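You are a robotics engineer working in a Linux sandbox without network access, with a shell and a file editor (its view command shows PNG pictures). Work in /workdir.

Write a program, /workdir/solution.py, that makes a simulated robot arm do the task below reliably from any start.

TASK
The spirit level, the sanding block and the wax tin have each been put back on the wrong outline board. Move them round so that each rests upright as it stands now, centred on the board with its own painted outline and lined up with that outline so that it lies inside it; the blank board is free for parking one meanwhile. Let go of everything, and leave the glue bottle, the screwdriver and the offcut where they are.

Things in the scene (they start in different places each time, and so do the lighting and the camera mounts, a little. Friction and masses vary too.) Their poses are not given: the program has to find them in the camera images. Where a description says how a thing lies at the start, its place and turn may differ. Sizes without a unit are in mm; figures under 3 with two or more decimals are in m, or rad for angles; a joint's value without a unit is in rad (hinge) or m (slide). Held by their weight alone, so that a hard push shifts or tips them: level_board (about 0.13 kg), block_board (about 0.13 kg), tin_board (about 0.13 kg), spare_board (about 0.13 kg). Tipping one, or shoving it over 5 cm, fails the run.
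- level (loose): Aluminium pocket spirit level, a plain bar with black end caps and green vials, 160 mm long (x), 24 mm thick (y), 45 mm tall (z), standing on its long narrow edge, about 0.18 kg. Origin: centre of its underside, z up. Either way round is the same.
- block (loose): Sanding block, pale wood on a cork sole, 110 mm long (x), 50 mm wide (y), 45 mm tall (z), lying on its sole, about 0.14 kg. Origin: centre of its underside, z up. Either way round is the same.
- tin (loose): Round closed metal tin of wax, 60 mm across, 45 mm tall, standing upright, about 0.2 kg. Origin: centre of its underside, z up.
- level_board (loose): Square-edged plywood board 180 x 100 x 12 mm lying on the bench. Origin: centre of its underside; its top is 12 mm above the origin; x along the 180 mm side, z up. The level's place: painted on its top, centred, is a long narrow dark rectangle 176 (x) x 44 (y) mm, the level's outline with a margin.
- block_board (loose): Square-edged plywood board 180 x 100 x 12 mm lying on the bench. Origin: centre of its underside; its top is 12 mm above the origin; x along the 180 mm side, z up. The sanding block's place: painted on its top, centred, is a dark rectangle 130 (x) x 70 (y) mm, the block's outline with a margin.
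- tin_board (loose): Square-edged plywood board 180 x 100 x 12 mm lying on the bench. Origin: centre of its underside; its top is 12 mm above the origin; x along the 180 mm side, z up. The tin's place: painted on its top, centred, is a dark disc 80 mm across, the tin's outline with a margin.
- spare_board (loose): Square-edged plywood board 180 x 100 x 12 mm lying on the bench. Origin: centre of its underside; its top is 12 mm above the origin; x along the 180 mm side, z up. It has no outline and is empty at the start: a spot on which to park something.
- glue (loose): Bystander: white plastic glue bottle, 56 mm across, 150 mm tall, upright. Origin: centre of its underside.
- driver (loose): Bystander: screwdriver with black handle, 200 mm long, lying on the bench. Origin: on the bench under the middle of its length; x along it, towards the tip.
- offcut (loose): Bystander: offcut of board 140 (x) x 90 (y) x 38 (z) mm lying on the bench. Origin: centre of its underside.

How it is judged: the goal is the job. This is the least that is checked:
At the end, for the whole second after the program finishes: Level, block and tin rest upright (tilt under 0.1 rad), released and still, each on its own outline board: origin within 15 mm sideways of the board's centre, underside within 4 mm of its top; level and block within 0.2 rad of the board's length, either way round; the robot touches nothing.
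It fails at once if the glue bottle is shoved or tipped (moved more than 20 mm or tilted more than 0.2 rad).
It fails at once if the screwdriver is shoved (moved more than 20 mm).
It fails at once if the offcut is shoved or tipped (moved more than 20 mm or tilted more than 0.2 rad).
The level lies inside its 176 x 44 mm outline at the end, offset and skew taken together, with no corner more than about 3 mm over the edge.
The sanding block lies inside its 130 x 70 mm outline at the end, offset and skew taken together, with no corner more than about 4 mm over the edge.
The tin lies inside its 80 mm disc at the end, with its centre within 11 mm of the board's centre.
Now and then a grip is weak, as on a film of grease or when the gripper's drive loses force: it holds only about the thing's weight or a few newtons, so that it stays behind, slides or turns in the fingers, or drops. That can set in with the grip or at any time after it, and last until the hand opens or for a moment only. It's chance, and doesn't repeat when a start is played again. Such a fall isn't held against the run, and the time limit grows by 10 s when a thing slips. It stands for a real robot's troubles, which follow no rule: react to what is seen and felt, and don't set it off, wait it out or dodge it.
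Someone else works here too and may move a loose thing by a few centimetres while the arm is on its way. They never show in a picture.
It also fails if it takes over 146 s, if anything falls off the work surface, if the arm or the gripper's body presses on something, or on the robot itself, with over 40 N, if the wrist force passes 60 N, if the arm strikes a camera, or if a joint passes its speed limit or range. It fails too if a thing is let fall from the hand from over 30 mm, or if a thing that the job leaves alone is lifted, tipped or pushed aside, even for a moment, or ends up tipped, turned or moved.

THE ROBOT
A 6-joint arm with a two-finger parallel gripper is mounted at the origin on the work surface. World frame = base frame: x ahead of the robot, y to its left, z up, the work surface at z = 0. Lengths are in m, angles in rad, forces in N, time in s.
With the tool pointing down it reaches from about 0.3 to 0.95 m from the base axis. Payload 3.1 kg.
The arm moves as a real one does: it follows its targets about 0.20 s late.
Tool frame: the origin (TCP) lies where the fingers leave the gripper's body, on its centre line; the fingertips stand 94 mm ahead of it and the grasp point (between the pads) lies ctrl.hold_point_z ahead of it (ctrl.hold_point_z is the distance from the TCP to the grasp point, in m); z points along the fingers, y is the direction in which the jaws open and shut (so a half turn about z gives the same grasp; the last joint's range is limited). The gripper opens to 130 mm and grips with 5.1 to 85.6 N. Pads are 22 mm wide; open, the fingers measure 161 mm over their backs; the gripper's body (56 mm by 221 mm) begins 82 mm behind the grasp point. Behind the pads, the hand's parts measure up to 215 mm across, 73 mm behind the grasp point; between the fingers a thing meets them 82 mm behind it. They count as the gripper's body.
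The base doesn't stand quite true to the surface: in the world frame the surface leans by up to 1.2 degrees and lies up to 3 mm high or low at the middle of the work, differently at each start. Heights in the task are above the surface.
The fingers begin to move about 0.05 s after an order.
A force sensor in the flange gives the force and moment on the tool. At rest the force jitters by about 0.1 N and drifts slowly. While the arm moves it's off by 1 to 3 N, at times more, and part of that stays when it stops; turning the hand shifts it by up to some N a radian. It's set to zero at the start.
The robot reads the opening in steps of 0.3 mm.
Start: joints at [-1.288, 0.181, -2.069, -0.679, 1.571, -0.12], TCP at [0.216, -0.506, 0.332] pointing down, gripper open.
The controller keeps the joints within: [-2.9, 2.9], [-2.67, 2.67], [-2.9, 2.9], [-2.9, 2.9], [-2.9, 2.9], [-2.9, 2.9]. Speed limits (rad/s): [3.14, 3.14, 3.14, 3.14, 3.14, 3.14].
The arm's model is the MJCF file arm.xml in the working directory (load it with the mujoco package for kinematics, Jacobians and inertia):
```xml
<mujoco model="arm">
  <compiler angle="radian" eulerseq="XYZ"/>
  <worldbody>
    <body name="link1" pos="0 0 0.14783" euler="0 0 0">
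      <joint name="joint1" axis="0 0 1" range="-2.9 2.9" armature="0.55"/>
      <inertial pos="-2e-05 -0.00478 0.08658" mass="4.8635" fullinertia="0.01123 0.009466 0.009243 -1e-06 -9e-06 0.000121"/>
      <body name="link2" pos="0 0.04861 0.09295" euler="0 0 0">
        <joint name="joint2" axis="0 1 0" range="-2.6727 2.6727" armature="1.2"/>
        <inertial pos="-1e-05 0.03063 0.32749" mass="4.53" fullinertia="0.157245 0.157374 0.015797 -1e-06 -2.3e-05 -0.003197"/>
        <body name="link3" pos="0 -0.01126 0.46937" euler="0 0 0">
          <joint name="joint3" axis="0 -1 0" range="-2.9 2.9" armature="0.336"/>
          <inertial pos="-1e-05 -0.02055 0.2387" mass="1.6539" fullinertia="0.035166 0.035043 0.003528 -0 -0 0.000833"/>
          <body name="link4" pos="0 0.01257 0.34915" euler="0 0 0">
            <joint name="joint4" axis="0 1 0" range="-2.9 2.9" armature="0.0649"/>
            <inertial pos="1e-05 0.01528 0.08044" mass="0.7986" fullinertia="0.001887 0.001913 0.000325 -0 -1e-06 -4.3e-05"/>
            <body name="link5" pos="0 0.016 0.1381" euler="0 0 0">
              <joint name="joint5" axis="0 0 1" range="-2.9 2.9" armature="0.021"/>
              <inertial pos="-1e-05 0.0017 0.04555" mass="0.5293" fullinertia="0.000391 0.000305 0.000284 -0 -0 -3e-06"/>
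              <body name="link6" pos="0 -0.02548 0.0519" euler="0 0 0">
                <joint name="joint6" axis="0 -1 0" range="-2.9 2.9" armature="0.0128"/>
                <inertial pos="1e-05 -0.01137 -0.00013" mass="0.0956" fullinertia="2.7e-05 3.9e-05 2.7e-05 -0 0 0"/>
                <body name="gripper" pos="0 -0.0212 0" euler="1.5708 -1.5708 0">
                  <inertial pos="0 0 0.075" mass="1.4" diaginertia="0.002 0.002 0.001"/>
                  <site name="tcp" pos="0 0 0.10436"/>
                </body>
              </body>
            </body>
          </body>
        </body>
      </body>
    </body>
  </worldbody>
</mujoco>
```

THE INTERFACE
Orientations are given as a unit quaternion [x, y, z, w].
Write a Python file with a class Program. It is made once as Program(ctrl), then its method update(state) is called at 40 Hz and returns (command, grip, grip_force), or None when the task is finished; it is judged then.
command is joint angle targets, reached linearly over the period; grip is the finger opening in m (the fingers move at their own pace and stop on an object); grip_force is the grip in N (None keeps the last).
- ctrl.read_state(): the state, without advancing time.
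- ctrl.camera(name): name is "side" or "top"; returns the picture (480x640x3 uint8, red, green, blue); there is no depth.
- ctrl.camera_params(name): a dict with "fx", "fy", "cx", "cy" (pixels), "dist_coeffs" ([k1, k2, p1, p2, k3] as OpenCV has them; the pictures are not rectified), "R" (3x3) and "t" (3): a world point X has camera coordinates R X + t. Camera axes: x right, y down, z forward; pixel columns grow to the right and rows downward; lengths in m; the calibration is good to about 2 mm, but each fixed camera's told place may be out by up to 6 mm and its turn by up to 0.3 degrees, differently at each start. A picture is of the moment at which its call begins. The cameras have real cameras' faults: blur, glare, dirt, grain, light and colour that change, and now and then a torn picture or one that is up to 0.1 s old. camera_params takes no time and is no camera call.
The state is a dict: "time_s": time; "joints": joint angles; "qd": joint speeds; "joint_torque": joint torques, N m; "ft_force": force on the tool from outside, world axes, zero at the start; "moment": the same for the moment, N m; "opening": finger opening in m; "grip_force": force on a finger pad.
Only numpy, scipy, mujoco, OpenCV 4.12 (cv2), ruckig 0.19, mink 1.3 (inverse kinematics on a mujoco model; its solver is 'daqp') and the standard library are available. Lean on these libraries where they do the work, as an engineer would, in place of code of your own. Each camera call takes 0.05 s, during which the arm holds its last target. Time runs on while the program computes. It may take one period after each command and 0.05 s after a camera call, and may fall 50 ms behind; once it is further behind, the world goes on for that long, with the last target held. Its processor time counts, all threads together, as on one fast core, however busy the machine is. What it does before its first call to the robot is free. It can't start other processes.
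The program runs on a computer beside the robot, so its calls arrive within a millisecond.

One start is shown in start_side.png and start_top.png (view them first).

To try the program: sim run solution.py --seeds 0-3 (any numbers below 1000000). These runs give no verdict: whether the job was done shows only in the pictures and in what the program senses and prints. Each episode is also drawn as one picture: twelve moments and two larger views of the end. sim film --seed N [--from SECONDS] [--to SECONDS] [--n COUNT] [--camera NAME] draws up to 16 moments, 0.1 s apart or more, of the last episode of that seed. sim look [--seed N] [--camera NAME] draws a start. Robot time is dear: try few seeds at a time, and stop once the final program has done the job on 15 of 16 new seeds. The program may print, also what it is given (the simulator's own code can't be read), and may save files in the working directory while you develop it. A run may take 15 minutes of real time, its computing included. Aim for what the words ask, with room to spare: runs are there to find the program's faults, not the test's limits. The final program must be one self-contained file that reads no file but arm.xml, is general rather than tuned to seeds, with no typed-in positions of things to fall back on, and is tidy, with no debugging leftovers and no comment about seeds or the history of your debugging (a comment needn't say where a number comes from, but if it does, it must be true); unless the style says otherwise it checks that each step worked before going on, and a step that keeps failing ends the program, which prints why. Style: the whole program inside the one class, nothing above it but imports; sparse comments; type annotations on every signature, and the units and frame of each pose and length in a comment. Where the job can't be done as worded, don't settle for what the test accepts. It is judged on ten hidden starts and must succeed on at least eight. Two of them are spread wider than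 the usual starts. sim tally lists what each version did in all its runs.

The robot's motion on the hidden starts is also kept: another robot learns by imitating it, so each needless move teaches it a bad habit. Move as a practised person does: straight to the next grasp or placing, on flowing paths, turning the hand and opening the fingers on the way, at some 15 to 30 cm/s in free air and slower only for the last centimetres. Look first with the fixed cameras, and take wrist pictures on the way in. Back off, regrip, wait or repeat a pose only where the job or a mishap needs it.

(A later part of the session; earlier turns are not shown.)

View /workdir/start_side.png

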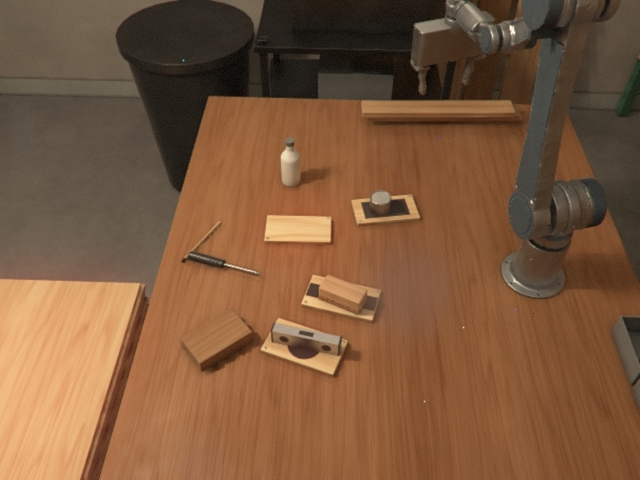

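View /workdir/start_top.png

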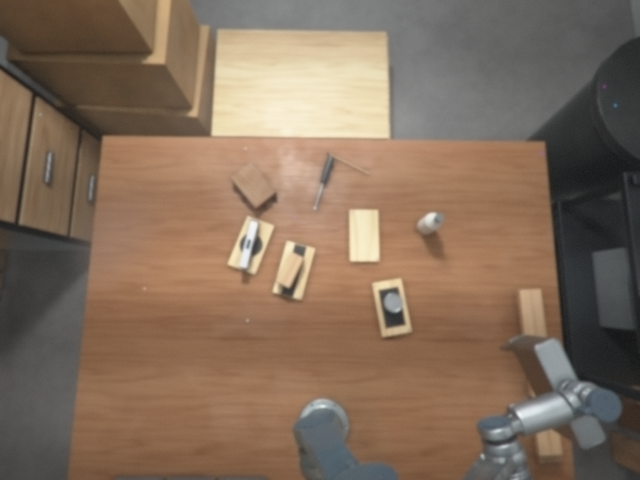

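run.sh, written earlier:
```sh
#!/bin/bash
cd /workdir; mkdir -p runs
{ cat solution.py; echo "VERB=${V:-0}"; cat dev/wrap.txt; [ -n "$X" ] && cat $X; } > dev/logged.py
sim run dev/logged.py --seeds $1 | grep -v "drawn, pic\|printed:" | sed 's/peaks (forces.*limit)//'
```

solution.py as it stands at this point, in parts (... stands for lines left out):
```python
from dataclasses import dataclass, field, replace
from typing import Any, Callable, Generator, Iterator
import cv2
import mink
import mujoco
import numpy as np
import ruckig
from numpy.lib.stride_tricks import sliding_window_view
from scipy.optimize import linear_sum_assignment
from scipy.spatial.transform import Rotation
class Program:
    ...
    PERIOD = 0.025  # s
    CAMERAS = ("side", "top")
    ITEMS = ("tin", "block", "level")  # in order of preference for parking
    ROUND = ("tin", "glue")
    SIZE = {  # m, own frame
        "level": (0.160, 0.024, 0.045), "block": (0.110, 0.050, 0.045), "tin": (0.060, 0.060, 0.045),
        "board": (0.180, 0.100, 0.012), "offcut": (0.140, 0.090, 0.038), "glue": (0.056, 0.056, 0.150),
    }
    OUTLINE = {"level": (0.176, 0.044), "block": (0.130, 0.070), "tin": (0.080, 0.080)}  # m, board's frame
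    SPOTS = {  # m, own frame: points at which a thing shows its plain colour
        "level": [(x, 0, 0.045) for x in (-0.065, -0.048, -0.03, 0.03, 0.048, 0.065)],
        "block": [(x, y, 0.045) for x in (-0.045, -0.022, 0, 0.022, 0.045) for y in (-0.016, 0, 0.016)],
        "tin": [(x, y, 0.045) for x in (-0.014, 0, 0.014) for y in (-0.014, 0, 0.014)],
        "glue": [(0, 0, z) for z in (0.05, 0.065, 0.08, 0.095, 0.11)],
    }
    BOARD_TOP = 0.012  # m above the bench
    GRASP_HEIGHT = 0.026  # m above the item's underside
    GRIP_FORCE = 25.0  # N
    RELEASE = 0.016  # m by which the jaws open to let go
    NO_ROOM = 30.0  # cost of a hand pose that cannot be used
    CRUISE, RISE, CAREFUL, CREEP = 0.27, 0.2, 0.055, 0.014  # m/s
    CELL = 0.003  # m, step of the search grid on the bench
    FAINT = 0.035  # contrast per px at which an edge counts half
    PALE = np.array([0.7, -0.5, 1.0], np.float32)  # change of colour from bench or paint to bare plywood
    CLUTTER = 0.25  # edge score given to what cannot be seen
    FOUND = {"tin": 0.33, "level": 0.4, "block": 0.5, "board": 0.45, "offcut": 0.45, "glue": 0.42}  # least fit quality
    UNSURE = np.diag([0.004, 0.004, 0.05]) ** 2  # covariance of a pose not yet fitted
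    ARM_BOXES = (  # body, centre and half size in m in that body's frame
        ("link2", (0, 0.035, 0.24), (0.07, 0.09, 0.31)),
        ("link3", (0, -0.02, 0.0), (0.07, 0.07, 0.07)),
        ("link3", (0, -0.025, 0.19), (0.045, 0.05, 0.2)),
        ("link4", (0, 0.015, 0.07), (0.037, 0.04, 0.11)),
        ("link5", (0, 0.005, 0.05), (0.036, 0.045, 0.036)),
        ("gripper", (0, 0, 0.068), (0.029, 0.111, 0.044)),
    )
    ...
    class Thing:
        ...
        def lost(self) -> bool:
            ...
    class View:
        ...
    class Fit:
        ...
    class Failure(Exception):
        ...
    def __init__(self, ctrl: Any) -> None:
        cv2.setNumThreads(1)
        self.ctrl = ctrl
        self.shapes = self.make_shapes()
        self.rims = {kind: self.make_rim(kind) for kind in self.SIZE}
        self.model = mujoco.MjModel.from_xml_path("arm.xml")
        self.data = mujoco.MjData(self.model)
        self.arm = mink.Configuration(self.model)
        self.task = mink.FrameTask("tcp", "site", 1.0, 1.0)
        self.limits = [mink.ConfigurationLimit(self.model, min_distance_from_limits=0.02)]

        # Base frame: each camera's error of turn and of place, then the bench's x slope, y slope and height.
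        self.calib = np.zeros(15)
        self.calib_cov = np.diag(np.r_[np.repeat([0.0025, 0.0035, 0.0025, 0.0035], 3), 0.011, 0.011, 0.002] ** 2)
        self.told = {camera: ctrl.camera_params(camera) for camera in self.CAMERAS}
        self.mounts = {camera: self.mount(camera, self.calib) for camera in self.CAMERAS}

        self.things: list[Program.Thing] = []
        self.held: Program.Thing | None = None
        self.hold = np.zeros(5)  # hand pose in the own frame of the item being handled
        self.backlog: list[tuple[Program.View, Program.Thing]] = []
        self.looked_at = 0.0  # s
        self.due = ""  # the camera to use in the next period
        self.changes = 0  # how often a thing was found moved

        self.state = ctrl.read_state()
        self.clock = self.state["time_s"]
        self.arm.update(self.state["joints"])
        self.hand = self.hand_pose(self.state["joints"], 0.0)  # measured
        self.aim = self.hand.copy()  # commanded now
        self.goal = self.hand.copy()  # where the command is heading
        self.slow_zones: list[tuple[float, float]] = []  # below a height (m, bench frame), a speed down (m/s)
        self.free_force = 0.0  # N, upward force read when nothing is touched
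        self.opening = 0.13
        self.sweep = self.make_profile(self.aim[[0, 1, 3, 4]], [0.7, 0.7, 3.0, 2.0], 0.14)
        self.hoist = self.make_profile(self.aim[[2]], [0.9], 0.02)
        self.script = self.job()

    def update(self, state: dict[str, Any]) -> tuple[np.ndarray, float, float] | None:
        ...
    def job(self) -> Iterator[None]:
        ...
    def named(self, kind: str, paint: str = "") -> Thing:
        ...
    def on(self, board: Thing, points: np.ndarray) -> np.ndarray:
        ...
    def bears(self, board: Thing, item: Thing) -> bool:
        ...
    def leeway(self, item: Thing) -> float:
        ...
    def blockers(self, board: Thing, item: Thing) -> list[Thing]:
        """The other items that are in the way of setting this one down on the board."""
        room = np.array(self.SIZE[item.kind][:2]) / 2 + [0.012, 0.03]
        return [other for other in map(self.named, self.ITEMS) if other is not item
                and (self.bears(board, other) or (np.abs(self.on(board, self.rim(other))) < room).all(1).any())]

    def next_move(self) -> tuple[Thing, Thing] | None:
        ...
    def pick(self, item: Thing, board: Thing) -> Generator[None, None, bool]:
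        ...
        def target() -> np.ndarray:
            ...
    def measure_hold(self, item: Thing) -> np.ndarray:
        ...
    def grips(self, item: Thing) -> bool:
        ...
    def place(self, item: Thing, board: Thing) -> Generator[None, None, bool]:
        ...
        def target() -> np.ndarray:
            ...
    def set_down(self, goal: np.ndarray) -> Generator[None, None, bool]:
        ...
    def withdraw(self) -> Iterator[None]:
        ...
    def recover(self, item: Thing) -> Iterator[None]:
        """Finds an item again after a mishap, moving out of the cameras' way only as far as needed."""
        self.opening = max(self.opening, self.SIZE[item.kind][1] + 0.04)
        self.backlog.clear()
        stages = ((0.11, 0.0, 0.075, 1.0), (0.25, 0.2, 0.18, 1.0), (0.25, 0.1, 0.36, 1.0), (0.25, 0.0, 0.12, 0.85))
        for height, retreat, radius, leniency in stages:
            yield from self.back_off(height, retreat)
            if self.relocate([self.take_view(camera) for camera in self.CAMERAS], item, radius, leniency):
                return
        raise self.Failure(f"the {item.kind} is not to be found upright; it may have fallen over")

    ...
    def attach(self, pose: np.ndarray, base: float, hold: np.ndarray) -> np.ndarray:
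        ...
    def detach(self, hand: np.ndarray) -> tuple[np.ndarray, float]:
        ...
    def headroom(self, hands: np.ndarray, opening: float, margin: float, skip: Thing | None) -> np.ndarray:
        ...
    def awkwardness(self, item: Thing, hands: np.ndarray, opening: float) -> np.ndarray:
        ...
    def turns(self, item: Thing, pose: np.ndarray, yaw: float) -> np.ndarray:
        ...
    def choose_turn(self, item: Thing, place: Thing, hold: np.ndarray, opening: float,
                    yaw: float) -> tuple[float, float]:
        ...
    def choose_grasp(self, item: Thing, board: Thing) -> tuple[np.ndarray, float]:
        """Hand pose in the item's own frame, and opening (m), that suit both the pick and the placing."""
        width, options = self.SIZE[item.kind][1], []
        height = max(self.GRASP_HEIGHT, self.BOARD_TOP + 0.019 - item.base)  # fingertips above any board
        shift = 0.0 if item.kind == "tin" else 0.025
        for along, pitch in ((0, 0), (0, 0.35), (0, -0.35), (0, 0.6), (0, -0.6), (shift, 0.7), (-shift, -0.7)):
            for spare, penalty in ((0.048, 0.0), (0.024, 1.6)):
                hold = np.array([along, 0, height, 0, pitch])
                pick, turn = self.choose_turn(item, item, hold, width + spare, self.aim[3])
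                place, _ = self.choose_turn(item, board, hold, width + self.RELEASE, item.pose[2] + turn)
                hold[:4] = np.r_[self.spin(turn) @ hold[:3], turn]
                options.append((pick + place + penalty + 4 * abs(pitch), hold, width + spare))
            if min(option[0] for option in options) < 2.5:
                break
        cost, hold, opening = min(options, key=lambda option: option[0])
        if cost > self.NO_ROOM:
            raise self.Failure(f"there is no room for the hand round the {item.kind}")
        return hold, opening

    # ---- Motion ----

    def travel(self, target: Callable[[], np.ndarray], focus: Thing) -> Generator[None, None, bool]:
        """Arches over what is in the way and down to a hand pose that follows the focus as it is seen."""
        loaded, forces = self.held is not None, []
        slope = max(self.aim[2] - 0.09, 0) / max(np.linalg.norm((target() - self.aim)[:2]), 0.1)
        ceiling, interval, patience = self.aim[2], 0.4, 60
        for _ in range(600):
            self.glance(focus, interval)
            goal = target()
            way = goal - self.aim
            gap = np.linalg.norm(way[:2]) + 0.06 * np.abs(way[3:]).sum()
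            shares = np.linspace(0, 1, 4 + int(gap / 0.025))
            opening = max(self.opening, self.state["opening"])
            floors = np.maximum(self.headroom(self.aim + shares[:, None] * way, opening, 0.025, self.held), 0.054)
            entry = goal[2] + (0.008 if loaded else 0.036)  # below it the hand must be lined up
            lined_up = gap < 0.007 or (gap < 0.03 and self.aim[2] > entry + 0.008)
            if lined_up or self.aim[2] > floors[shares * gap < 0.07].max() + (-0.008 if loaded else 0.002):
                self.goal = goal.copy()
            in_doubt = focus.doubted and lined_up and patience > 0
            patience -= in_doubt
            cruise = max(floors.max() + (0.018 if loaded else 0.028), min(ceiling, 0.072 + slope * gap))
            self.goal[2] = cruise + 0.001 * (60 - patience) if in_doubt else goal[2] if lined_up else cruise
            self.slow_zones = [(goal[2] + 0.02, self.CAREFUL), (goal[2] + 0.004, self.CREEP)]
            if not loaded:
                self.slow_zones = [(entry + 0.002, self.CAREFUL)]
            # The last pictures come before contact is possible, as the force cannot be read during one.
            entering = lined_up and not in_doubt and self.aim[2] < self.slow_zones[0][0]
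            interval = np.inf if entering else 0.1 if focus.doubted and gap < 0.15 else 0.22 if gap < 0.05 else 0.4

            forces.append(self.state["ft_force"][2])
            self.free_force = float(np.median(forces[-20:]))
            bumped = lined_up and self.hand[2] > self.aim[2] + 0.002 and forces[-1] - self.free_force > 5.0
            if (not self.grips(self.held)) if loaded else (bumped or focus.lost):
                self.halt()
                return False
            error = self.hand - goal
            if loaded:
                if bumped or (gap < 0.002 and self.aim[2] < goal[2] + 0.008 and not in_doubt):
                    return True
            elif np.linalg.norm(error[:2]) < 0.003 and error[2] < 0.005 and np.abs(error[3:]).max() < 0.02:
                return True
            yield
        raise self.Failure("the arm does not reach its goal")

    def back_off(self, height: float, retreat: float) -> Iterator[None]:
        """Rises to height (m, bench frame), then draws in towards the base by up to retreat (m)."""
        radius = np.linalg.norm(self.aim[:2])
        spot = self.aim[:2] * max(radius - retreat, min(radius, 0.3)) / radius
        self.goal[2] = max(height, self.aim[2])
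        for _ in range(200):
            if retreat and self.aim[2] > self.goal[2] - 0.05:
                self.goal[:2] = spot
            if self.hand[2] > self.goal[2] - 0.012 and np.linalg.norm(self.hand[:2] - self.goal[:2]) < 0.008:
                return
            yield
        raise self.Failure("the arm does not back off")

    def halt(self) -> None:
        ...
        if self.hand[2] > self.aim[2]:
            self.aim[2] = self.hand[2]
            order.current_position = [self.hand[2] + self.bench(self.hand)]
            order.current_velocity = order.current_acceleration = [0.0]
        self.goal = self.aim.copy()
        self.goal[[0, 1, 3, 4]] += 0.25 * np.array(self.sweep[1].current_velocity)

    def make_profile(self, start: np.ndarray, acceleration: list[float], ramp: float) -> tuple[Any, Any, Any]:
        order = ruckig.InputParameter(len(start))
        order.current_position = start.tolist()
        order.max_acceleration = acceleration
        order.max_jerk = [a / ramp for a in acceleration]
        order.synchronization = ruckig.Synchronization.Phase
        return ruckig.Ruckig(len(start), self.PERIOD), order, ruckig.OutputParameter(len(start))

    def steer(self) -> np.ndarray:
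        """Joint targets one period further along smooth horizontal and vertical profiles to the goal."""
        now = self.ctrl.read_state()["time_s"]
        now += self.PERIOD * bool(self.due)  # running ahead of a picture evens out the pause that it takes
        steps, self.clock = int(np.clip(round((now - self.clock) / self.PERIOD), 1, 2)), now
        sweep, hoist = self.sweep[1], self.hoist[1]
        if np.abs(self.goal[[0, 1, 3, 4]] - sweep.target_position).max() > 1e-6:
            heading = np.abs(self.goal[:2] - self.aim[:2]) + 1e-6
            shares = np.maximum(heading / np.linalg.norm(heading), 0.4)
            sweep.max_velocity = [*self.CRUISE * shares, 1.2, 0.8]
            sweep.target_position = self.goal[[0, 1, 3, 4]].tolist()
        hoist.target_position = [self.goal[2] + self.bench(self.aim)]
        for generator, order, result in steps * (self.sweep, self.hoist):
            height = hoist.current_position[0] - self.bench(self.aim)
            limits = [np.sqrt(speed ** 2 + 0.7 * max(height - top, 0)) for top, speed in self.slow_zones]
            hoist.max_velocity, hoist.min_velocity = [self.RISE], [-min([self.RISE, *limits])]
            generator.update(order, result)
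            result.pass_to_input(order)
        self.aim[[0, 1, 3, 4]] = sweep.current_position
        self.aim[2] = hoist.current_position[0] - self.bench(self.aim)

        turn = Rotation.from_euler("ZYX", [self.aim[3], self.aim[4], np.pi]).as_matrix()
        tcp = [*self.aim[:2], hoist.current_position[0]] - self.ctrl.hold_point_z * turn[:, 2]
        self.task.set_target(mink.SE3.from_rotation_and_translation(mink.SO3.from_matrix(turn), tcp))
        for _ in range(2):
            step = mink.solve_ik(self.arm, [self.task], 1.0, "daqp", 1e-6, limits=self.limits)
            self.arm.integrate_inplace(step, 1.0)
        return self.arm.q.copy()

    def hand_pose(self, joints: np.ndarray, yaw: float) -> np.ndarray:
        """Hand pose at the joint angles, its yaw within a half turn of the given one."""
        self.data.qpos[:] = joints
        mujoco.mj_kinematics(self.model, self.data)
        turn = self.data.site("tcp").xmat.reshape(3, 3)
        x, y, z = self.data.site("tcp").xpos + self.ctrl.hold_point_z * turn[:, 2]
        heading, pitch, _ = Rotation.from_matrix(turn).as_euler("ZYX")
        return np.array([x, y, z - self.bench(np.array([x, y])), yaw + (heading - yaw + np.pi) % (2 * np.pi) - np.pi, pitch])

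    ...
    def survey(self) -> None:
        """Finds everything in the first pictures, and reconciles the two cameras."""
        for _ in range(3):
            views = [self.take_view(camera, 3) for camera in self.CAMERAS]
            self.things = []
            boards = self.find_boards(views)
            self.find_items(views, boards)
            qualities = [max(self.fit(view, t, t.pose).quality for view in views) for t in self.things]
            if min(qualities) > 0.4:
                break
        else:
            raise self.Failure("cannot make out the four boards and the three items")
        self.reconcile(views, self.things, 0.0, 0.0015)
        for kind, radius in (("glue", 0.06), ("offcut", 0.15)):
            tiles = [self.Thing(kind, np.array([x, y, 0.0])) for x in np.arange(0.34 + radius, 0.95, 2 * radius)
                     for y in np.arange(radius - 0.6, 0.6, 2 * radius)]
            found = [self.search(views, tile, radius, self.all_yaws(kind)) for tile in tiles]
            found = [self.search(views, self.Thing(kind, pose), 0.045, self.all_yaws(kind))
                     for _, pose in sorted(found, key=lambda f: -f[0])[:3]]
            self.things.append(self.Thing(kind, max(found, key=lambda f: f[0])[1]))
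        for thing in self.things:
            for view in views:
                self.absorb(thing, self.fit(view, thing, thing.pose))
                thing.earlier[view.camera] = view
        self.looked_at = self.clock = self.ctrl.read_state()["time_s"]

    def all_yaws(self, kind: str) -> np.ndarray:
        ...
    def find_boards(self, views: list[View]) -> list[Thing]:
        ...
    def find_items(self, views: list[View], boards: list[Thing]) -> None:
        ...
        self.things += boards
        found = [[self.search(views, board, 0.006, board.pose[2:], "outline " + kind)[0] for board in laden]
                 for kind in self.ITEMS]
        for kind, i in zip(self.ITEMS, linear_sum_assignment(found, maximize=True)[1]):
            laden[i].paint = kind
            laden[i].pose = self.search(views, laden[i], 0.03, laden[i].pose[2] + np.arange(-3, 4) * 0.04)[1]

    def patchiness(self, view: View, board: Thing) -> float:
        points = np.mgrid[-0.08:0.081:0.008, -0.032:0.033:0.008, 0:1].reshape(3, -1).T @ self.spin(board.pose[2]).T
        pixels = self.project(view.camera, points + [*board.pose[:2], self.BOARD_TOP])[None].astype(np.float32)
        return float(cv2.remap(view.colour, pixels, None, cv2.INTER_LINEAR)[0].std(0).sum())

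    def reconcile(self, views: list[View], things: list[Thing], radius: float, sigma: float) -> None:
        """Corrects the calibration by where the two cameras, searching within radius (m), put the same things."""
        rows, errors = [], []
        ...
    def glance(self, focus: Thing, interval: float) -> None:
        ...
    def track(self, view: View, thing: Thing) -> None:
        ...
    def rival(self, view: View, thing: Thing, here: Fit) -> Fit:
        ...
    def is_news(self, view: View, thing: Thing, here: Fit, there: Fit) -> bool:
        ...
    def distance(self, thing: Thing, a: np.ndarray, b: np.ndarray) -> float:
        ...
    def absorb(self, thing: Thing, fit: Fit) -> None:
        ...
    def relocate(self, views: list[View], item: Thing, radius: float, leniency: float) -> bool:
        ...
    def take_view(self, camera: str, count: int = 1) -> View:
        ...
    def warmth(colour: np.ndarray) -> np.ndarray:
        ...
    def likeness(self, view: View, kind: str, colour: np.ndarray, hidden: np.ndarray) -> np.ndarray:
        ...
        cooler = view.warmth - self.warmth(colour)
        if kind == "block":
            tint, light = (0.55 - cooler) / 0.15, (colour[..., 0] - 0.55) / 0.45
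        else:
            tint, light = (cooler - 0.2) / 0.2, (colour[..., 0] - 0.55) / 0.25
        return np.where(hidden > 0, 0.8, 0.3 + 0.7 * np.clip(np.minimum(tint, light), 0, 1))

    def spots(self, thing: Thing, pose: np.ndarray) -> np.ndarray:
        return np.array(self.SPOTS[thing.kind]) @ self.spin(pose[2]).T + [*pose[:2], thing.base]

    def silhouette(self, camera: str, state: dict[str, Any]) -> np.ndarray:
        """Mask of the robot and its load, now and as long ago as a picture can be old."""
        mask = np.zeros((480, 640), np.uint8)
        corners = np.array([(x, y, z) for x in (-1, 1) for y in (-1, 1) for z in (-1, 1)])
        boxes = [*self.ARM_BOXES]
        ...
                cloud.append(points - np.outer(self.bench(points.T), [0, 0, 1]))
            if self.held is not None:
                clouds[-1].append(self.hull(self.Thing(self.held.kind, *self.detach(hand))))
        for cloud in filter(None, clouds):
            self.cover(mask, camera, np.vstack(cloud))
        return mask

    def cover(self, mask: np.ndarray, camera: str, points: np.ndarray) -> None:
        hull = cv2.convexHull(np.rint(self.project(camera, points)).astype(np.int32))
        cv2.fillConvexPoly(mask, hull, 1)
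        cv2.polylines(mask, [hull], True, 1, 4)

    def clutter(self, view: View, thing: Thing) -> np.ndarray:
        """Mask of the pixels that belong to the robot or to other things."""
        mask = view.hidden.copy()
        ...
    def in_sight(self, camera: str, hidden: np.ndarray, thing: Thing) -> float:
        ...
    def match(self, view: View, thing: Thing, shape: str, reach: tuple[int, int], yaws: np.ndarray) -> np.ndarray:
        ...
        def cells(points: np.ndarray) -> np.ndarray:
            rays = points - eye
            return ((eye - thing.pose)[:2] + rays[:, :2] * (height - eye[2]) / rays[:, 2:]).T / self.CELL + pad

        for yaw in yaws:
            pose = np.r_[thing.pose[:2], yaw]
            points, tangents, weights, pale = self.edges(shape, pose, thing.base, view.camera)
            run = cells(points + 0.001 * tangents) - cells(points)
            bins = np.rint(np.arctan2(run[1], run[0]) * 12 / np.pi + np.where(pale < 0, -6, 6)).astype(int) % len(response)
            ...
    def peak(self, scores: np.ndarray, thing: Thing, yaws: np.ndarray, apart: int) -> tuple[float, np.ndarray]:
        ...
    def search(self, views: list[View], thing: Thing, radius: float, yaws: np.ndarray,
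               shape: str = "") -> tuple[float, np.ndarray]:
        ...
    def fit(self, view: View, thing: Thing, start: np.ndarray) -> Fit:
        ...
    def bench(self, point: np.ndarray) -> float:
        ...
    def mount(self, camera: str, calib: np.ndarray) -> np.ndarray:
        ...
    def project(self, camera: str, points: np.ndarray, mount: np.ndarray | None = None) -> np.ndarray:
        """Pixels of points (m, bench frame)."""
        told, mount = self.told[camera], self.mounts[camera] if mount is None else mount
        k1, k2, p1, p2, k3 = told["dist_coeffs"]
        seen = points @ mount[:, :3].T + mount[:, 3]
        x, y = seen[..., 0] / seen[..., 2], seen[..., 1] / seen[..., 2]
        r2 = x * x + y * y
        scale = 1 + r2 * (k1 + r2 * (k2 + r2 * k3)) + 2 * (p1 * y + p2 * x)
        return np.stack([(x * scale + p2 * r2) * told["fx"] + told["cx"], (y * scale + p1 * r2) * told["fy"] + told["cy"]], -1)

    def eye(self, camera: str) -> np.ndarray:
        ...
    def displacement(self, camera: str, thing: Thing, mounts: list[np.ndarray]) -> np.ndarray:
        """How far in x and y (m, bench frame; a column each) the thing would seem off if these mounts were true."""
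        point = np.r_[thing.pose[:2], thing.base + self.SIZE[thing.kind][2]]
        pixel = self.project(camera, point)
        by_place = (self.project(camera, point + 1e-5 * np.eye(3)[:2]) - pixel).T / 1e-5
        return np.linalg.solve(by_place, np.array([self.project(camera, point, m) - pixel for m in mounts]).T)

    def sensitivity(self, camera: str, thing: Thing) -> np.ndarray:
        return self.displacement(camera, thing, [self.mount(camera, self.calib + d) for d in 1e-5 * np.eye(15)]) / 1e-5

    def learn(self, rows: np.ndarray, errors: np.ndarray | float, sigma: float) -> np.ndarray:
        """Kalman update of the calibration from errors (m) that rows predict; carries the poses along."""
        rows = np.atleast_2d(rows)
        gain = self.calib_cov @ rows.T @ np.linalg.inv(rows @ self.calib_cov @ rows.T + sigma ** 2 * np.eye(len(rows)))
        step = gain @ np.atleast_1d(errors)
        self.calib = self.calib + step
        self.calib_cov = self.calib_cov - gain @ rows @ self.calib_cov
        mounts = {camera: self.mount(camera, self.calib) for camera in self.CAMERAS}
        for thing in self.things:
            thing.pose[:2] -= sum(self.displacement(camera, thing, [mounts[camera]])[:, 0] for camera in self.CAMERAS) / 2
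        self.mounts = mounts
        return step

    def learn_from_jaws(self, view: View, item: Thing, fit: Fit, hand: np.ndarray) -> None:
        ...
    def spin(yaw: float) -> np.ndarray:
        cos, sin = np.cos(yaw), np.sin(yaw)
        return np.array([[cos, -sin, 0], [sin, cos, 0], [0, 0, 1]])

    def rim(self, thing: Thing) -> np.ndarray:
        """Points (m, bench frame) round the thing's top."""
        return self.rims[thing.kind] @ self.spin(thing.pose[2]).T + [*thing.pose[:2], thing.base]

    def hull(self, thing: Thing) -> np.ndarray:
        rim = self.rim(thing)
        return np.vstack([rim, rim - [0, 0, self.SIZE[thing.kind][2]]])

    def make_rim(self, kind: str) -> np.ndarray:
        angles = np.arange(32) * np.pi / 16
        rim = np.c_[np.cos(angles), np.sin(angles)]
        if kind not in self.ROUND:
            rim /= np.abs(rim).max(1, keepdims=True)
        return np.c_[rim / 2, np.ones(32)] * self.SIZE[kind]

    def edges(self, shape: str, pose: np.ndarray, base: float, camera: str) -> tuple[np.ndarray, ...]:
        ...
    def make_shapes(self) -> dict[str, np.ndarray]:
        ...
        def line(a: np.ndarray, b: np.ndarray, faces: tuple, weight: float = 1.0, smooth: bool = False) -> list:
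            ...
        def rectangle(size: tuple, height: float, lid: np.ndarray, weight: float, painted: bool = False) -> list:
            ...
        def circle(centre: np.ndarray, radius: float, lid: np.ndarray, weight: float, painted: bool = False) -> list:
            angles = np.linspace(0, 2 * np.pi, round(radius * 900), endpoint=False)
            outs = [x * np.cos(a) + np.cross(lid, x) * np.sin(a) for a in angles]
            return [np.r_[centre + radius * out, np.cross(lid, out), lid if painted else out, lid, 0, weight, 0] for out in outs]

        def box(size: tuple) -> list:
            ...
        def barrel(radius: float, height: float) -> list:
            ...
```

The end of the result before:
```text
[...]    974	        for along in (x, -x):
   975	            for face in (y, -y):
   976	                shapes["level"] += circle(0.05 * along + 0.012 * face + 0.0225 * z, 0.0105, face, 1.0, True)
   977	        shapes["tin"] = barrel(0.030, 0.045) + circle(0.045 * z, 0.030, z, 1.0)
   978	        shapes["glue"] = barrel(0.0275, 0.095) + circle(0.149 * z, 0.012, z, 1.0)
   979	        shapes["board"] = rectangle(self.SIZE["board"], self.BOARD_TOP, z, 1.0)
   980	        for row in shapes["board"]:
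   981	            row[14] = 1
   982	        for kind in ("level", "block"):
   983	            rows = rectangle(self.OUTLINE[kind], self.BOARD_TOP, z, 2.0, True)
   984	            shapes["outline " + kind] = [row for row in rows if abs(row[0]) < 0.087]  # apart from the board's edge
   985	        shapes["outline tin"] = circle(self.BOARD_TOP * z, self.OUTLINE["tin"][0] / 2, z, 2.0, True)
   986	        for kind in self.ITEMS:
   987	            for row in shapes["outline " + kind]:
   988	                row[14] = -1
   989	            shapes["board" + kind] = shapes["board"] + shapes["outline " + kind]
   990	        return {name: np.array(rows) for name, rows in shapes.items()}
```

```bash
cd /workdir && cat -n solution.py | sed -n 258,310p; cat -n solution.py | sed -n 742,776p; cat dev/run.sh dev/ed.py; cat dev/wrap.txt; cat dev/plot.py
```

```text
   258	                if cost > self.NO_ROOM:
   259	                    raise self.Failure(f"there is no room for the hand where the {item.kind} should go")
   260	            return self.attach(board.pose + [0, 0, turn], self.BOARD_TOP, self.hold)
   261	
   262	        landed = (yield from self.travel(target, board)) and (yield from self.set_down(target()))
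   263	        self.held = None
   264	        item.pose, item.cov = self.detach(self.hand)[0], self.UNSURE
   265	        item.seen, item.earlier, item.rumour, item.pin = False, {}, None, None
   266	        if not landed:
   267	            print(f"The {item.kind} slipped from the fingers.")
   268	            return False
   269	        error = self.detach(self.hand)[1] - self.BOARD_TOP
   270	        if abs(error) < 0.005:
   271	            self.learn(np.r_[np.zeros(12), self.hand[:2] - start[:2], 0], error, 0.002)
   272	        item.base, gripped = self.BOARD_TOP, self.state["opening"]
   273	        if gripped < width + 0.001:
   274	            item.pin = self.hand.copy()
   275	        self.opening = gripped + self.RELEASE
   276	        for _ in range(60):
   277	            if self.state["opening"] > gripped + 0.005:
   278	                return True
   279	            yield
   280	        raise self.Failure("the fingers do not open")
   281	
   282	    def set_down(self, goal: np.ndarray) -> Generator[None, None, bool]:
   283	        """Lowers the hand past the goal pose until the board is felt to bear the item."""
   284	        self.goal = goal - [0, 0, 0.02, 0, 0]
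   285	        for _ in range(120):
   286	            # An early touch may be one end of an item that has turned in the fingers: press it flat.
   287	            needed = 2.5 if self.hand[2] < goal[2] + 0.005 else 8.0
   288	            if not self.grips(self.held) or self.state["ft_force"][2] - self.free_force > needed:
   289	                self.halt()
   290	                return self.grips(self.held)
   291	            yield
   292	        raise self.Failure(f"no board is felt under the {self.held.kind}")
   293	
   294	    def withdraw(self) -> Iterator[None]:
   295	        """Lifts the hand clear, and further out of the way only if an item cannot be checked."""
   296	        items = list(map(self.named, self.ITEMS))
   297	        for height, retreat in ((0.14, 0.0), (0.14, 0.0), (0.25, 0.15), (0.25, 0.15), (0.25, 0.0)):
   298	            yield from self.back_off(height, retreat)
   299	            for camera in self.CAMERAS:
   300	                view = self.take_view(camera)
   301	                for thing in self.things:
   302	                    if thing.kind in self.ITEMS or thing.paint:
   303	                        self.track(view, thing)
   304	                        yield
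   305	            if all(item.lost or (item.seen and not item.doubted) for item in items):
   306	                return
   307	        raise self.Failure("cannot see whether every item is in place")
   308	
   309	    def recover(self, item: Thing) -> Iterator[None]:
   310	        """Finds an item again after a mishap, moving out of the cameras' way only as far as needed."""
   742	    def clutter(self, view: View, thing: Thing) -> np.ndarray:
   743	        """Mask of the pixels that belong to the robot or to other things."""
   744	        mask = view.hidden.copy()
   745	        for other in self.things:
   746	            if other not in (thing, self.held) and (other.kind != "board" or thing.kind in ("glue", "offcut")):
   747	                self.cover(mask, view.camera, self.hull(other))
   748	        return mask
   749	
   750	    def in_sight(self, camera: str, hidden: np.ndarray, thing: Thing) -> float:
   751	        points = self.edges(thing.kind + thing.paint, thing.pose, thing.base, camera)[0]
   752	        pixels = self.project(camera, points[None]).astype(np.float32)
   753	        return 1 - float(cv2.remap(hidden, pixels, None, cv2.INTER_NEAREST, borderValue=1).mean())
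   754	
   755	    def match(self, view: View, thing: Thing, shape: str, reach: tuple[int, int], yaws: np.ndarray) -> np.ndarray:
   756	        """Edge scores from 0 to 1, indexed [yaw, x, y], of the shape shifted by up to reach cells."""
   757	        size = self.SIZE[thing.kind]
   758	        height = thing.base + size[2] * (1.0 if thing.kind == "board" else 0.65)
   759	        pad = int((np.hypot(*size[:2]) / 2 + size[2]) / self.CELL) + 2
   760	        xs, ys = (centre + self.CELL * np.arange(-n - pad, n + pad + 1) for centre, n in zip(thing.pose, reach))
   761	        pixels = self.project(view.camera, np.stack(np.broadcast_arrays(xs[:, None], ys, height), -1)).astype(np.float32)
   762	        plan = cv2.remap(view.colour, pixels, None, cv2.INTER_LINEAR, borderMode=cv2.BORDER_REPLICATE)
   763	        dx, dy = cv2.Sobel(plan, -1, 0, 1, scale=1 / 8), cv2.Sobel(plan, -1, 1, 0, scale=1 / 8)
   764	        xx, yy, xy = (cv2.transform(a * b, np.ones((1, 3))) for a, b in ((dx, dx), (dy, dy), (dx, dy)))
   765	        power = xx + yy
   766	        scale = 1 / ((power + cv2.dilate(power, np.ones((3, 3)))) / 2 + self.FAINT ** 2)
   767	        angles = (np.arange(12, dtype=np.float32) * np.float32(np.pi / 6))[:, None, None]
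   768	        response = np.maximum(2 * (xx - yy) * np.cos(angles) + 4 * xy * np.sin(angles) - power, 0) * scale
   769	        if thing.kind == "board":
   770	            paler = (dx @ self.PALE) * np.cos(angles / 2) + (dy @ self.PALE) * np.sin(angles / 2) > 0
   771	            response = np.concatenate([response * paler, response * ~paler])
   772	        hidden = cv2.remap(self.clutter(view, thing), pixels, None, cv2.INTER_NEAREST, borderValue=1)
   773	        response[:, hidden > 0] = self.CLUTTER
   774	        layers = np.concatenate([response, [self.likeness(view, thing.kind, plan, hidden).astype(np.float32)]])
   775	        windows = sliding_window_view(layers, (2 * reach[0] + 1, 2 * reach[1] + 1), axis=(1, 2))
   776	        eye, scores = self.eye(view.camera), []
#!/bin/bash
cd /workdir; mkdir -p runs
{ cat solution.py; echo "VERB=${V:-0}"; cat dev/wrap.txt; [ -n "$X" ] && cat $X; } > dev/logged.py
sim run dev/logged.py --seeds $1 | grep -v "drawn, pic\|printed:" | sed 's/peaks (forces.*limit)//'
def edit(pairs,f='/workdir/solution.py'):
    s=open(f).read()
    for a,b in pairs:
        assert s.count(a)==1,(s.count(a),a)
        s=s.replace(a,b)
    open(f,'w').write(s)
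def between(a,b,new,f='/workdir/solution.py'):
    s=open(f).read(); assert s.count(a)==1,a
    i=s.index(a); j=s.index(b,i); open(f,'w').write(s[:i]+new+s[j:])

import pickle, os, time
Base = Program
class Ctl:
    def __init__(s, c): s.c=c; s.pics=[]; s.hold_point_z=c.hold_point_z
    def read_state(s): return s.c.read_state()
    def camera_params(s,n): return s.c.camera_params(n)
    def camera(s,n):
        st=s.c.read_state(); im=s.c.camera(n); s.pics.append((n,st,im)); return im
class Program(Base):
    def __init__(s, c):
        s.rec=[]; s.notes=[]; s.w=Ctl(c); super().__init__(s.w)
        s.name=f"runs/r{len(os.listdir('runs')):03d}"; os.mkdir(s.name); print(s.name); s.np=0; s.weak=False; s.f=open(s.name+'/log','wb')
        pickle.dump(('told',s.told),s.f)
    def fit(s,*a):
        f=super().fit(*a); s.__dict__.setdefault('fits',[]).append(f); return f
    def track(s,view,t):
        s.fits=[]; pose=t.pose.copy(); super().track(view,t)
        if s.fits: s.notes.append((s.looked_at,view.camera,t.kind+t.paint,pose,vars(s.fits[0]).copy(),vars(s.fits[:2][-1]).copy()))
    def learn_from_jaws(s,view,item,fit,hand):
        print(f"  {s.state['time_s']:.1f} jaws {item.kind} {view.camera} err {1e3*s.spin(hand[3])[:2,1]@(fit.pose[:2]-hand[:2]):.1f} vis {fit.visible:.2f} q {fit.quality:.2f}") if VERB else 0
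        super().learn_from_jaws(view,item,fit,hand)
    def pick(s,item,board):
        print(f"  {s.state['time_s']:.1f} {item.kind}->{board.paint or 'spare'}") if VERB or s.rec[-1:] and getattr(s,'odd',0) else 0
        return (yield from super().pick(item,board))
    def recover(s,item):
        s.odd=1; print(f"  {s.state['time_s']:.1f} recover {item.kind} at",item.pose.round(3))
        yield from super().recover(item)
        print(f"  {s.state['time_s']:.1f} found",item.pose.round(3),item.base)
    def update(s,state):
        t0=time.process_time(); ch=s.changes
        r=super().update(state)
        if ch!=s.changes: print(f"    at {state['time_s']:.1f}, hand",s.hand.round(3))
        w=s.held is not None and state['grip_force']<20
        if w!=s.weak and s.held is not None: print(f"  {state['time_s']:.2f} grip {state['grip_force']:.1f} {s.held.kind} h {s.hand[2]:.3f}")
        s.weak=w
        pickle.dump(('rec',state,s.aim.copy(),s.hand.copy(),s.goal.copy(),s.opening,s.held.kind if s.held else '',time.process_time()-t0),s.f); s.rec=[1]
        for n in s.notes: pickle.dump(('note',*n),s.f)
        s.notes=[]
        for p in s.w.pics: s.np+=1; np.save(f'{s.name}/{s.np}.npy',p[2]); pickle.dump(('pic',p[0],p[1],f'{s.name}/{s.np}.npy',s.calib.copy(),[(t.kind,t.pose.copy(),t.base,t.paint) for t in s.things],s.held.kind if s.held else ''),s.f)
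        s.w.pics=[]; s.f.flush()
        if r is None and s.things:
            out=[]
            for k in s.ITEMS:
                i,b=s.named(k),s.named('board',k)
                d=(i.pose-b.pose)[:2]@s.spin(b.pose[2])[:2,:2]*1e3
                out.append(f"{k} ({d[0]:.1f},{d[1]:.1f},{0 if k=='tin' else np.sin(i.pose[2]-b.pose[2]):.3f}) room {s.leeway(i)*1e3:.1f}")
            print('  ',' | '.join(out))
        return r
from lib import *
rows=[]
for r in sys.argv[1:]:
    R=load(r)['rec'];t=np.array([x[0]['time_s'] for x in R]);h=np.array([x[2] for x in R]);op=np.array([x[0]['opening'] for x in R])
    v=np.linalg.norm(np.gradient(h[:,:3],t,axis=0),axis=1)
    im=np.full((330,1900,3),255,'u1')
    for y in(.1,.2,.3): cv2.line(im,(0,int(320-y*900)),(1900,int(320-y*900)),(220,220,220))
    for s in range(36): cv2.line(im,(s*54,0),(s*54,330),(235,235,235))
    for a,c in((v,(0,0,0)),(h[:,2],(255,0,0)),(op,(0,160,0)),(h[:,3]*.08+.2,(0,0,255))):
        cv2.polylines(im,[np.c_[t*54,320-a*900].astype('i4')],False,c,1,cv2.LINE_AA)
    rows.append(im)
cv2.imwrite('/workdir/pics/p.png',np.vstack(rows))
```

```bash
cd /workdir && cp solution.py dev/before_polish.py && cat > /tmp/e.py <<'EOF'
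import sys; sys.path.insert(0,'dev')
from ed import *
between("    def travel(","    def back_off(",'''    def travel(self, target: Callable[[], np.ndarray], focus: Thing) -> Generator[None, None, bool]:
        """Arches over what is in the way and down to a hand pose that follows the focus as it is seen."""
        loaded, forces = self.held is not None, []
        ceiling = self.aim[2]  # m, bench frame: a hand that starts high glides down from here
        slope = max(ceiling - 0.09, 0) / max(np.linalg.norm((target() - self.aim)[:2]), 0.1)
        interval, waited = 0.4, 0  # s between pictures; periods spent hovering over a doubted thing
        for _ in range(600):
            self.glance(focus, interval)
            goal = target()
            way = goal - self.aim
            gap = np.linalg.norm(way[:2]) + 0.06 * np.abs(way[3:]).sum()  # m still to go sideways, turns included
            near_floor, floor = self.floors(way, gap)
            entry = goal[2] + (0.008 if loaded else 0.036)  # m, bench frame: below it the hand must be lined up
            lined_up = gap < 0.007 or (gap < 0.03 and self.aim[2] > entry + 0.008)
            if lined_up or self.aim[2] > near_floor - 0.008:
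                self.goal = goal.copy()
            in_doubt = focus.doubted and lined_up and waited < 60
            waited += in_doubt
            cruise = max(floor + (0.018 if loaded else 0.028), min(ceiling, 0.072 + slope * gap))  # m, bench frame
            self.goal[2] = cruise + 0.001 * waited if in_doubt else goal[2] if lined_up else cruise
            if loaded:
                self.slow_zones = [(goal[2] + 0.02, self.CAREFUL), (goal[2] + 0.004, self.CREEP)]
            else:
                self.slow_zones = [(entry + 0.002, self.CAREFUL)]
            # The last pictures come before contact is possible, as the force cannot be read during one.
            entering = lined_up and not in_doubt and self.aim[2] < self.slow_zones[0][0]
            interval = np.inf if entering else 0.1 if focus.doubted and gap < 0.15 else 0.22 if gap < 0.05 else 0.4

            forces.append(self.state["ft_force"][2])
            self.free_force = float(np.median(forces[-20:]))
            bumped = lined_up and self.hand[2] > self.aim[2] + 0.002 and forces[-1] - self.free_force > 5.0
            if (not self.grips(self.held)) if loaded else (bumped or focus.lost):
                self.halt()
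                return False
            error = self.hand - goal
            if loaded:
                if bumped or (gap < 0.002 and self.aim[2] < entry and not in_doubt):
                    return True
            elif np.linalg.norm(error[:2]) < 0.003 and error[2] < 0.005 and np.abs(error[3:]).max() < 0.02:
                return True
            yield
        raise self.Failure("the arm does not reach its goal")

    def floors(self, way: np.ndarray, gap: float) -> tuple[float, float]:
        """Least safe height (m, bench frame) of the hand at the outset and over the whole of a move of gap (m)."""
        shares = np.linspace(0, 1, 4 + int(gap / 0.025))
        hands, opening = self.aim + shares[:, None] * way, max(self.opening, self.state["opening"])
        floors = np.maximum(self.headroom(hands, opening, 0.025, self.held), 0.054)
        return floors[shares * gap < 0.07].max(), floors.max()

''')
edit([
("    CELL = 0.003  # m, step","    TURN, LEAN = 1.7, 0.8  # rad/s\n    CELL = 0.003  # m, step"),
("[*self.CRUISE * shares, 1.2, 0.8]","[*self.CRUISE * shares, self.TURN, self.LEAN]"),
("[0.7, 0.7, 3.0, 2.0]","[0.7, 0.7, 4.0, 2.0]"),
('self.clock = self.state["time_s"]\n','self.clock = self.state["time_s"]  # s, the time that the motion profiles have reached\n'),
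("self.opening = 0.13\n","self.opening = 0.13  # m, ordered\n"),
("  # measured\n","  # measured hand pose\n"),
("  # commanded now\n","  # hand pose commanded now\n"),
("  # where the command is heading\n","  # hand pose to which the command is heading\n"),
("ramp: float) -> tuple[Any, Any, Any]:\n","ramp: float) -> tuple[Any, Any, Any]:\n        \"\"\"Motion profile from start (m and rad, base frame) that builds up its acceleration within ramp (s).\"\"\"\n"),
("        return np.array([x, y, z - self.bench(np.array([x, y])), yaw + (heading - yaw + np.pi) % (2 * np.pi) - np.pi, pitch])",
 "        yaw += (heading - yaw + np.pi) % (2 * np.pi) - np.pi\n        return np.array([x, y, z - self.bench(np.array([x, y])), yaw, pitch])"),
("        pixels = self.project(view.camera, np.stack(np.broadcast_arrays(xs[:, None], ys, height), -1)).astype(np.float32)",
 "        grid = np.stack(np.broadcast_arrays(xs[:, None], ys, height), -1)  # m, bench frame\n        pixels = self.project(view.camera, grid).astype(np.float32)"),
("            bins = np.rint(np.arctan2(run[1], run[0]) * 12 / np.pi + np.where(pale < 0, -6, 6)).astype(int) % len(response)",
 "            facing = np.arctan2(run[1], run[0]) * 12 / np.pi + np.where(pale < 0, -6, 6)\n            bins = np.rint(facing).astype(int) % len(response)"),
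('''        return np.stack([(x * scale + p2 * r2) * told["fx"] + told["cx"], (y * scale + p1 * r2) * told["fy"] + told["cy"]], -1)''',
 '''        x, y = x * scale + p2 * r2, y * scale + p1 * r2
        return np.stack([x * told["fx"] + told["cx"], y * told["fy"] + told["cy"]], -1)'''),
("sum(self.displacement(camera, thing, [mounts[camera]])[:, 0] for camera in self.CAMERAS) / 2","sum(self.displacement(camera, thing, [m])[:, 0] for camera, m in mounts.items()) / 2"),
("lid if painted else out, lid, 0, weight, 0] for out in outs]","lid if painted else out, lid, 0, weight, 0]\n                    for out in outs]"),
("        stages = ((0.11","        # Height (m, bench frame) and retreat (m) of the hand, radius (m) searched, share of the usual fit quality.\n        stages = ((0.11"),
("(0.25, 0.15), (0.25, 0.0)):\n","(0.25, 0.15), (0.25, 0.0)):  # m\n"),
("for spare, penalty in ((0.048, 0.0), (0.024, 1.6)):","for spare, penalty in ((0.048, 0.0), (0.024, 1.6)):  # spare opening in m"),
('shift = 0.0 if item.kind == "tin" else 0.025\n','shift = 0.0 if item.kind == "tin" else 0.025  # m along the item\n'),
("item.base)  # fingertips above any board","item.base)  # m: fingertips above any board"),
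("/ 2 + [0.012, 0.03]\n","/ 2 + [0.012, 0.03]  # m, board's frame\n"),
('(("glue", 0.06), ("offcut", 0.15)):\n','(("glue", 0.06), ("offcut", 0.15)):  # m, half a tile of the search over the bench\n'),
("    def sensitivity(self, camera: str, thing: Thing) -> np.ndarray:\n","    def sensitivity(self, camera: str, thing: Thing) -> np.ndarray:\n        \"\"\"The displacement (m, bench frame) per unit of each calibration value.\"\"\"\n"),
("    def spots(self, thing: Thing, pose: np.ndarray) -> np.ndarray:\n","    def spots(self, thing: Thing, pose: np.ndarray) -> np.ndarray:\n        \"\"\"The thing's plain spots (m, bench frame) at a pose.\"\"\"\n"),
("    def hull(self, thing: Thing) -> np.ndarray:\n","    def hull(self, thing: Thing) -> np.ndarray:\n        \"\"\"Points (m, bench frame) round the thing's top and underside.\"\"\"\n"),
("    def make_rim(self, kind: str) -> np.ndarray:\n","    def make_rim(self, kind: str) -> np.ndarray:\n        \"\"\"Points (m, own frame) round the top.\"\"\"\n"),
("points: np.ndarray) -> None:\n        hull =","points: np.ndarray) -> None:\n        \"\"\"Paints the hull of points (m, bench frame) into the mask.\"\"\"\n        hull ="),
("    def patchiness(self, view: View, board: Thing) -> float:\n","    def patchiness(self, view: View, board: Thing) -> float:\n        \"\"\"Spread of colour over a grid (m, own frame) on the board's top.\"\"\"\n"),
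])
EOF
python3 /tmp/e.py && awk 'length>120{print FILENAME": "FNR}' solution.py; python3 - <<'EOF'
import ast
t=ast.parse(open('/workdir/solution.py').read())
for n in ast.walk(t):
    if isinstance(n,ast.FunctionDef):
        if n.returns is None or any(a.annotation is None and a.arg!='self' for a in n.args.args): print('missing',n.name)
    if isinstance(n,ast.Lambda): pass
print([type(n).__name__ for n in t.body])
src=open('/workdir/solution.py').read()
import re
for n in ast.walk(t):
    if isinstance(n,ast.FunctionDef) and len(re.findall(r'\b'+n.name+r'\b',src))<2: print('unused',n.name)
EOF
python3 -m pyflakes solution.py; dev/run.sh 120-122; ls dev; sed -n 1,30p dev/lib.py
```

```text
['ImportFrom', 'ImportFrom', 'Import', 'Import', 'Import', 'Import', 'Import', 'ImportFrom', 'ImportFrom', 'ImportFrom', 'ClassDef']
unused __init__
solution.py:203:9: local variable 'width' is assigned to but never used
seed 120: ran (28.68 s, 1.18 s of it while the program computed)
  : {'wrist_N': 7.13, 'joint_speed': 0.62}
    runs/r044
    Done: each item is seen inside its own outline.
       tin (3.5,1.7,0.000) room 6.1 | block (2.5,-1.1,-0.011) room 7.3 | level (-0.7,-4.2,0.004) room 5.4
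seed 121: ran (29.68 s, 1.16 s of it while the program computed)
  : {'wrist_N': 5.15, 'joint_speed': 0.31}
    runs/r046
    Done: each item is seen inside its own outline.
       tin (1.7,2.4,0.000) room 7.1 | block (1.5,1.6,0.035) room 6.5 | level (2.3,0.2,-0.002) room 5.6
seed 122: ran (31.27 s, 0.97 s of it while the program computed)
  : {'wrist_N': 6.85, 'joint_speed': 0.23}
    runs/r045
    Done: each item is seen inside its own outline.
       tin (2.3,-1.6,0.000) room 7.2 | block (2.0,-0.7,-0.004) room 7.9 | level (0.1,-1.6,-0.004) room 7.9
3 run
before_polish.py
closing.py
col.py
det.py
ed.py
ex.py
exp.py
inhand.py
lib.py
logged.py
mont.py
notes.py
offl.py
pl.py
plot.py
probe.py
rect.py
run.sh
show.py
stat.py
sv.py
tr.py
tune.py
tv.py
vision.py
wrap.txt
x_drop.txt
x_move.txt
import pickle,sys,numpy as np,cv2
sys.path.insert(0,'/workdir')
np.set_printoptions(suppress=True,linewidth=200)
from solution import Program
def load(r):
    o={'rec':[],'note':[],'pic':[],'told':[]}
    with open(f'/workdir/runs/r{int(r):03d}/log','rb') as f:
        while True:
            try: x=pickle.load(f)
            except Exception: break
            if x[0]=='pic' and isinstance(x[3],str): x=(*x[:3],np.load('/workdir/'+x[3],mmap_mode='r'),*x[4:])
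            o[x[0]].append(x[1:])
    return o
class Still:
    hold_point_z=.0821
    def __init__(s,told,st): s.told=told; s.st=st
    def camera_params(s,n): return s.told[n]
    def read_state(s): return s.st
    def camera(s,n): return s.im[n] if isinstance(s.im,dict) else s.im
def at(L,pic):
    n,st,im,calib,things,held=pic
    c=Still(L['told'][0][0],st); c.im=im; p=Program(c); p.calib=calib; p.mounts={k:p.mount(k,calib) for k in p.CAMERAS}
    p.things=[p.Thing(k,po.copy(),b,pa) for k,po,b,pa in things]; p.held=p.named(held) if held else None
    p.hand=p.hand_pose(st['joints'],0)
    return p,p.take_view(n)
def draw(p,v,im,S=2,things=None):
    o=cv2.resize(im[...,::-1],None,fx=S,fy=S,interpolation=cv2.INTER_CUBIC)
    cs,_=cv2.findContours(cv2.resize(v.hidden,None,fx=S,fy=S),cv2.RETR_LIST,cv2.CHAIN_APPROX_SIMPLE); cv2.drawContours(o,cs,-1,(0,0,255))
    for t in things or p.things:
        for u in p.project(v.camera,p.edges(t.kind+t.paint,t.pose,t.base,v.camera)[0]):
```

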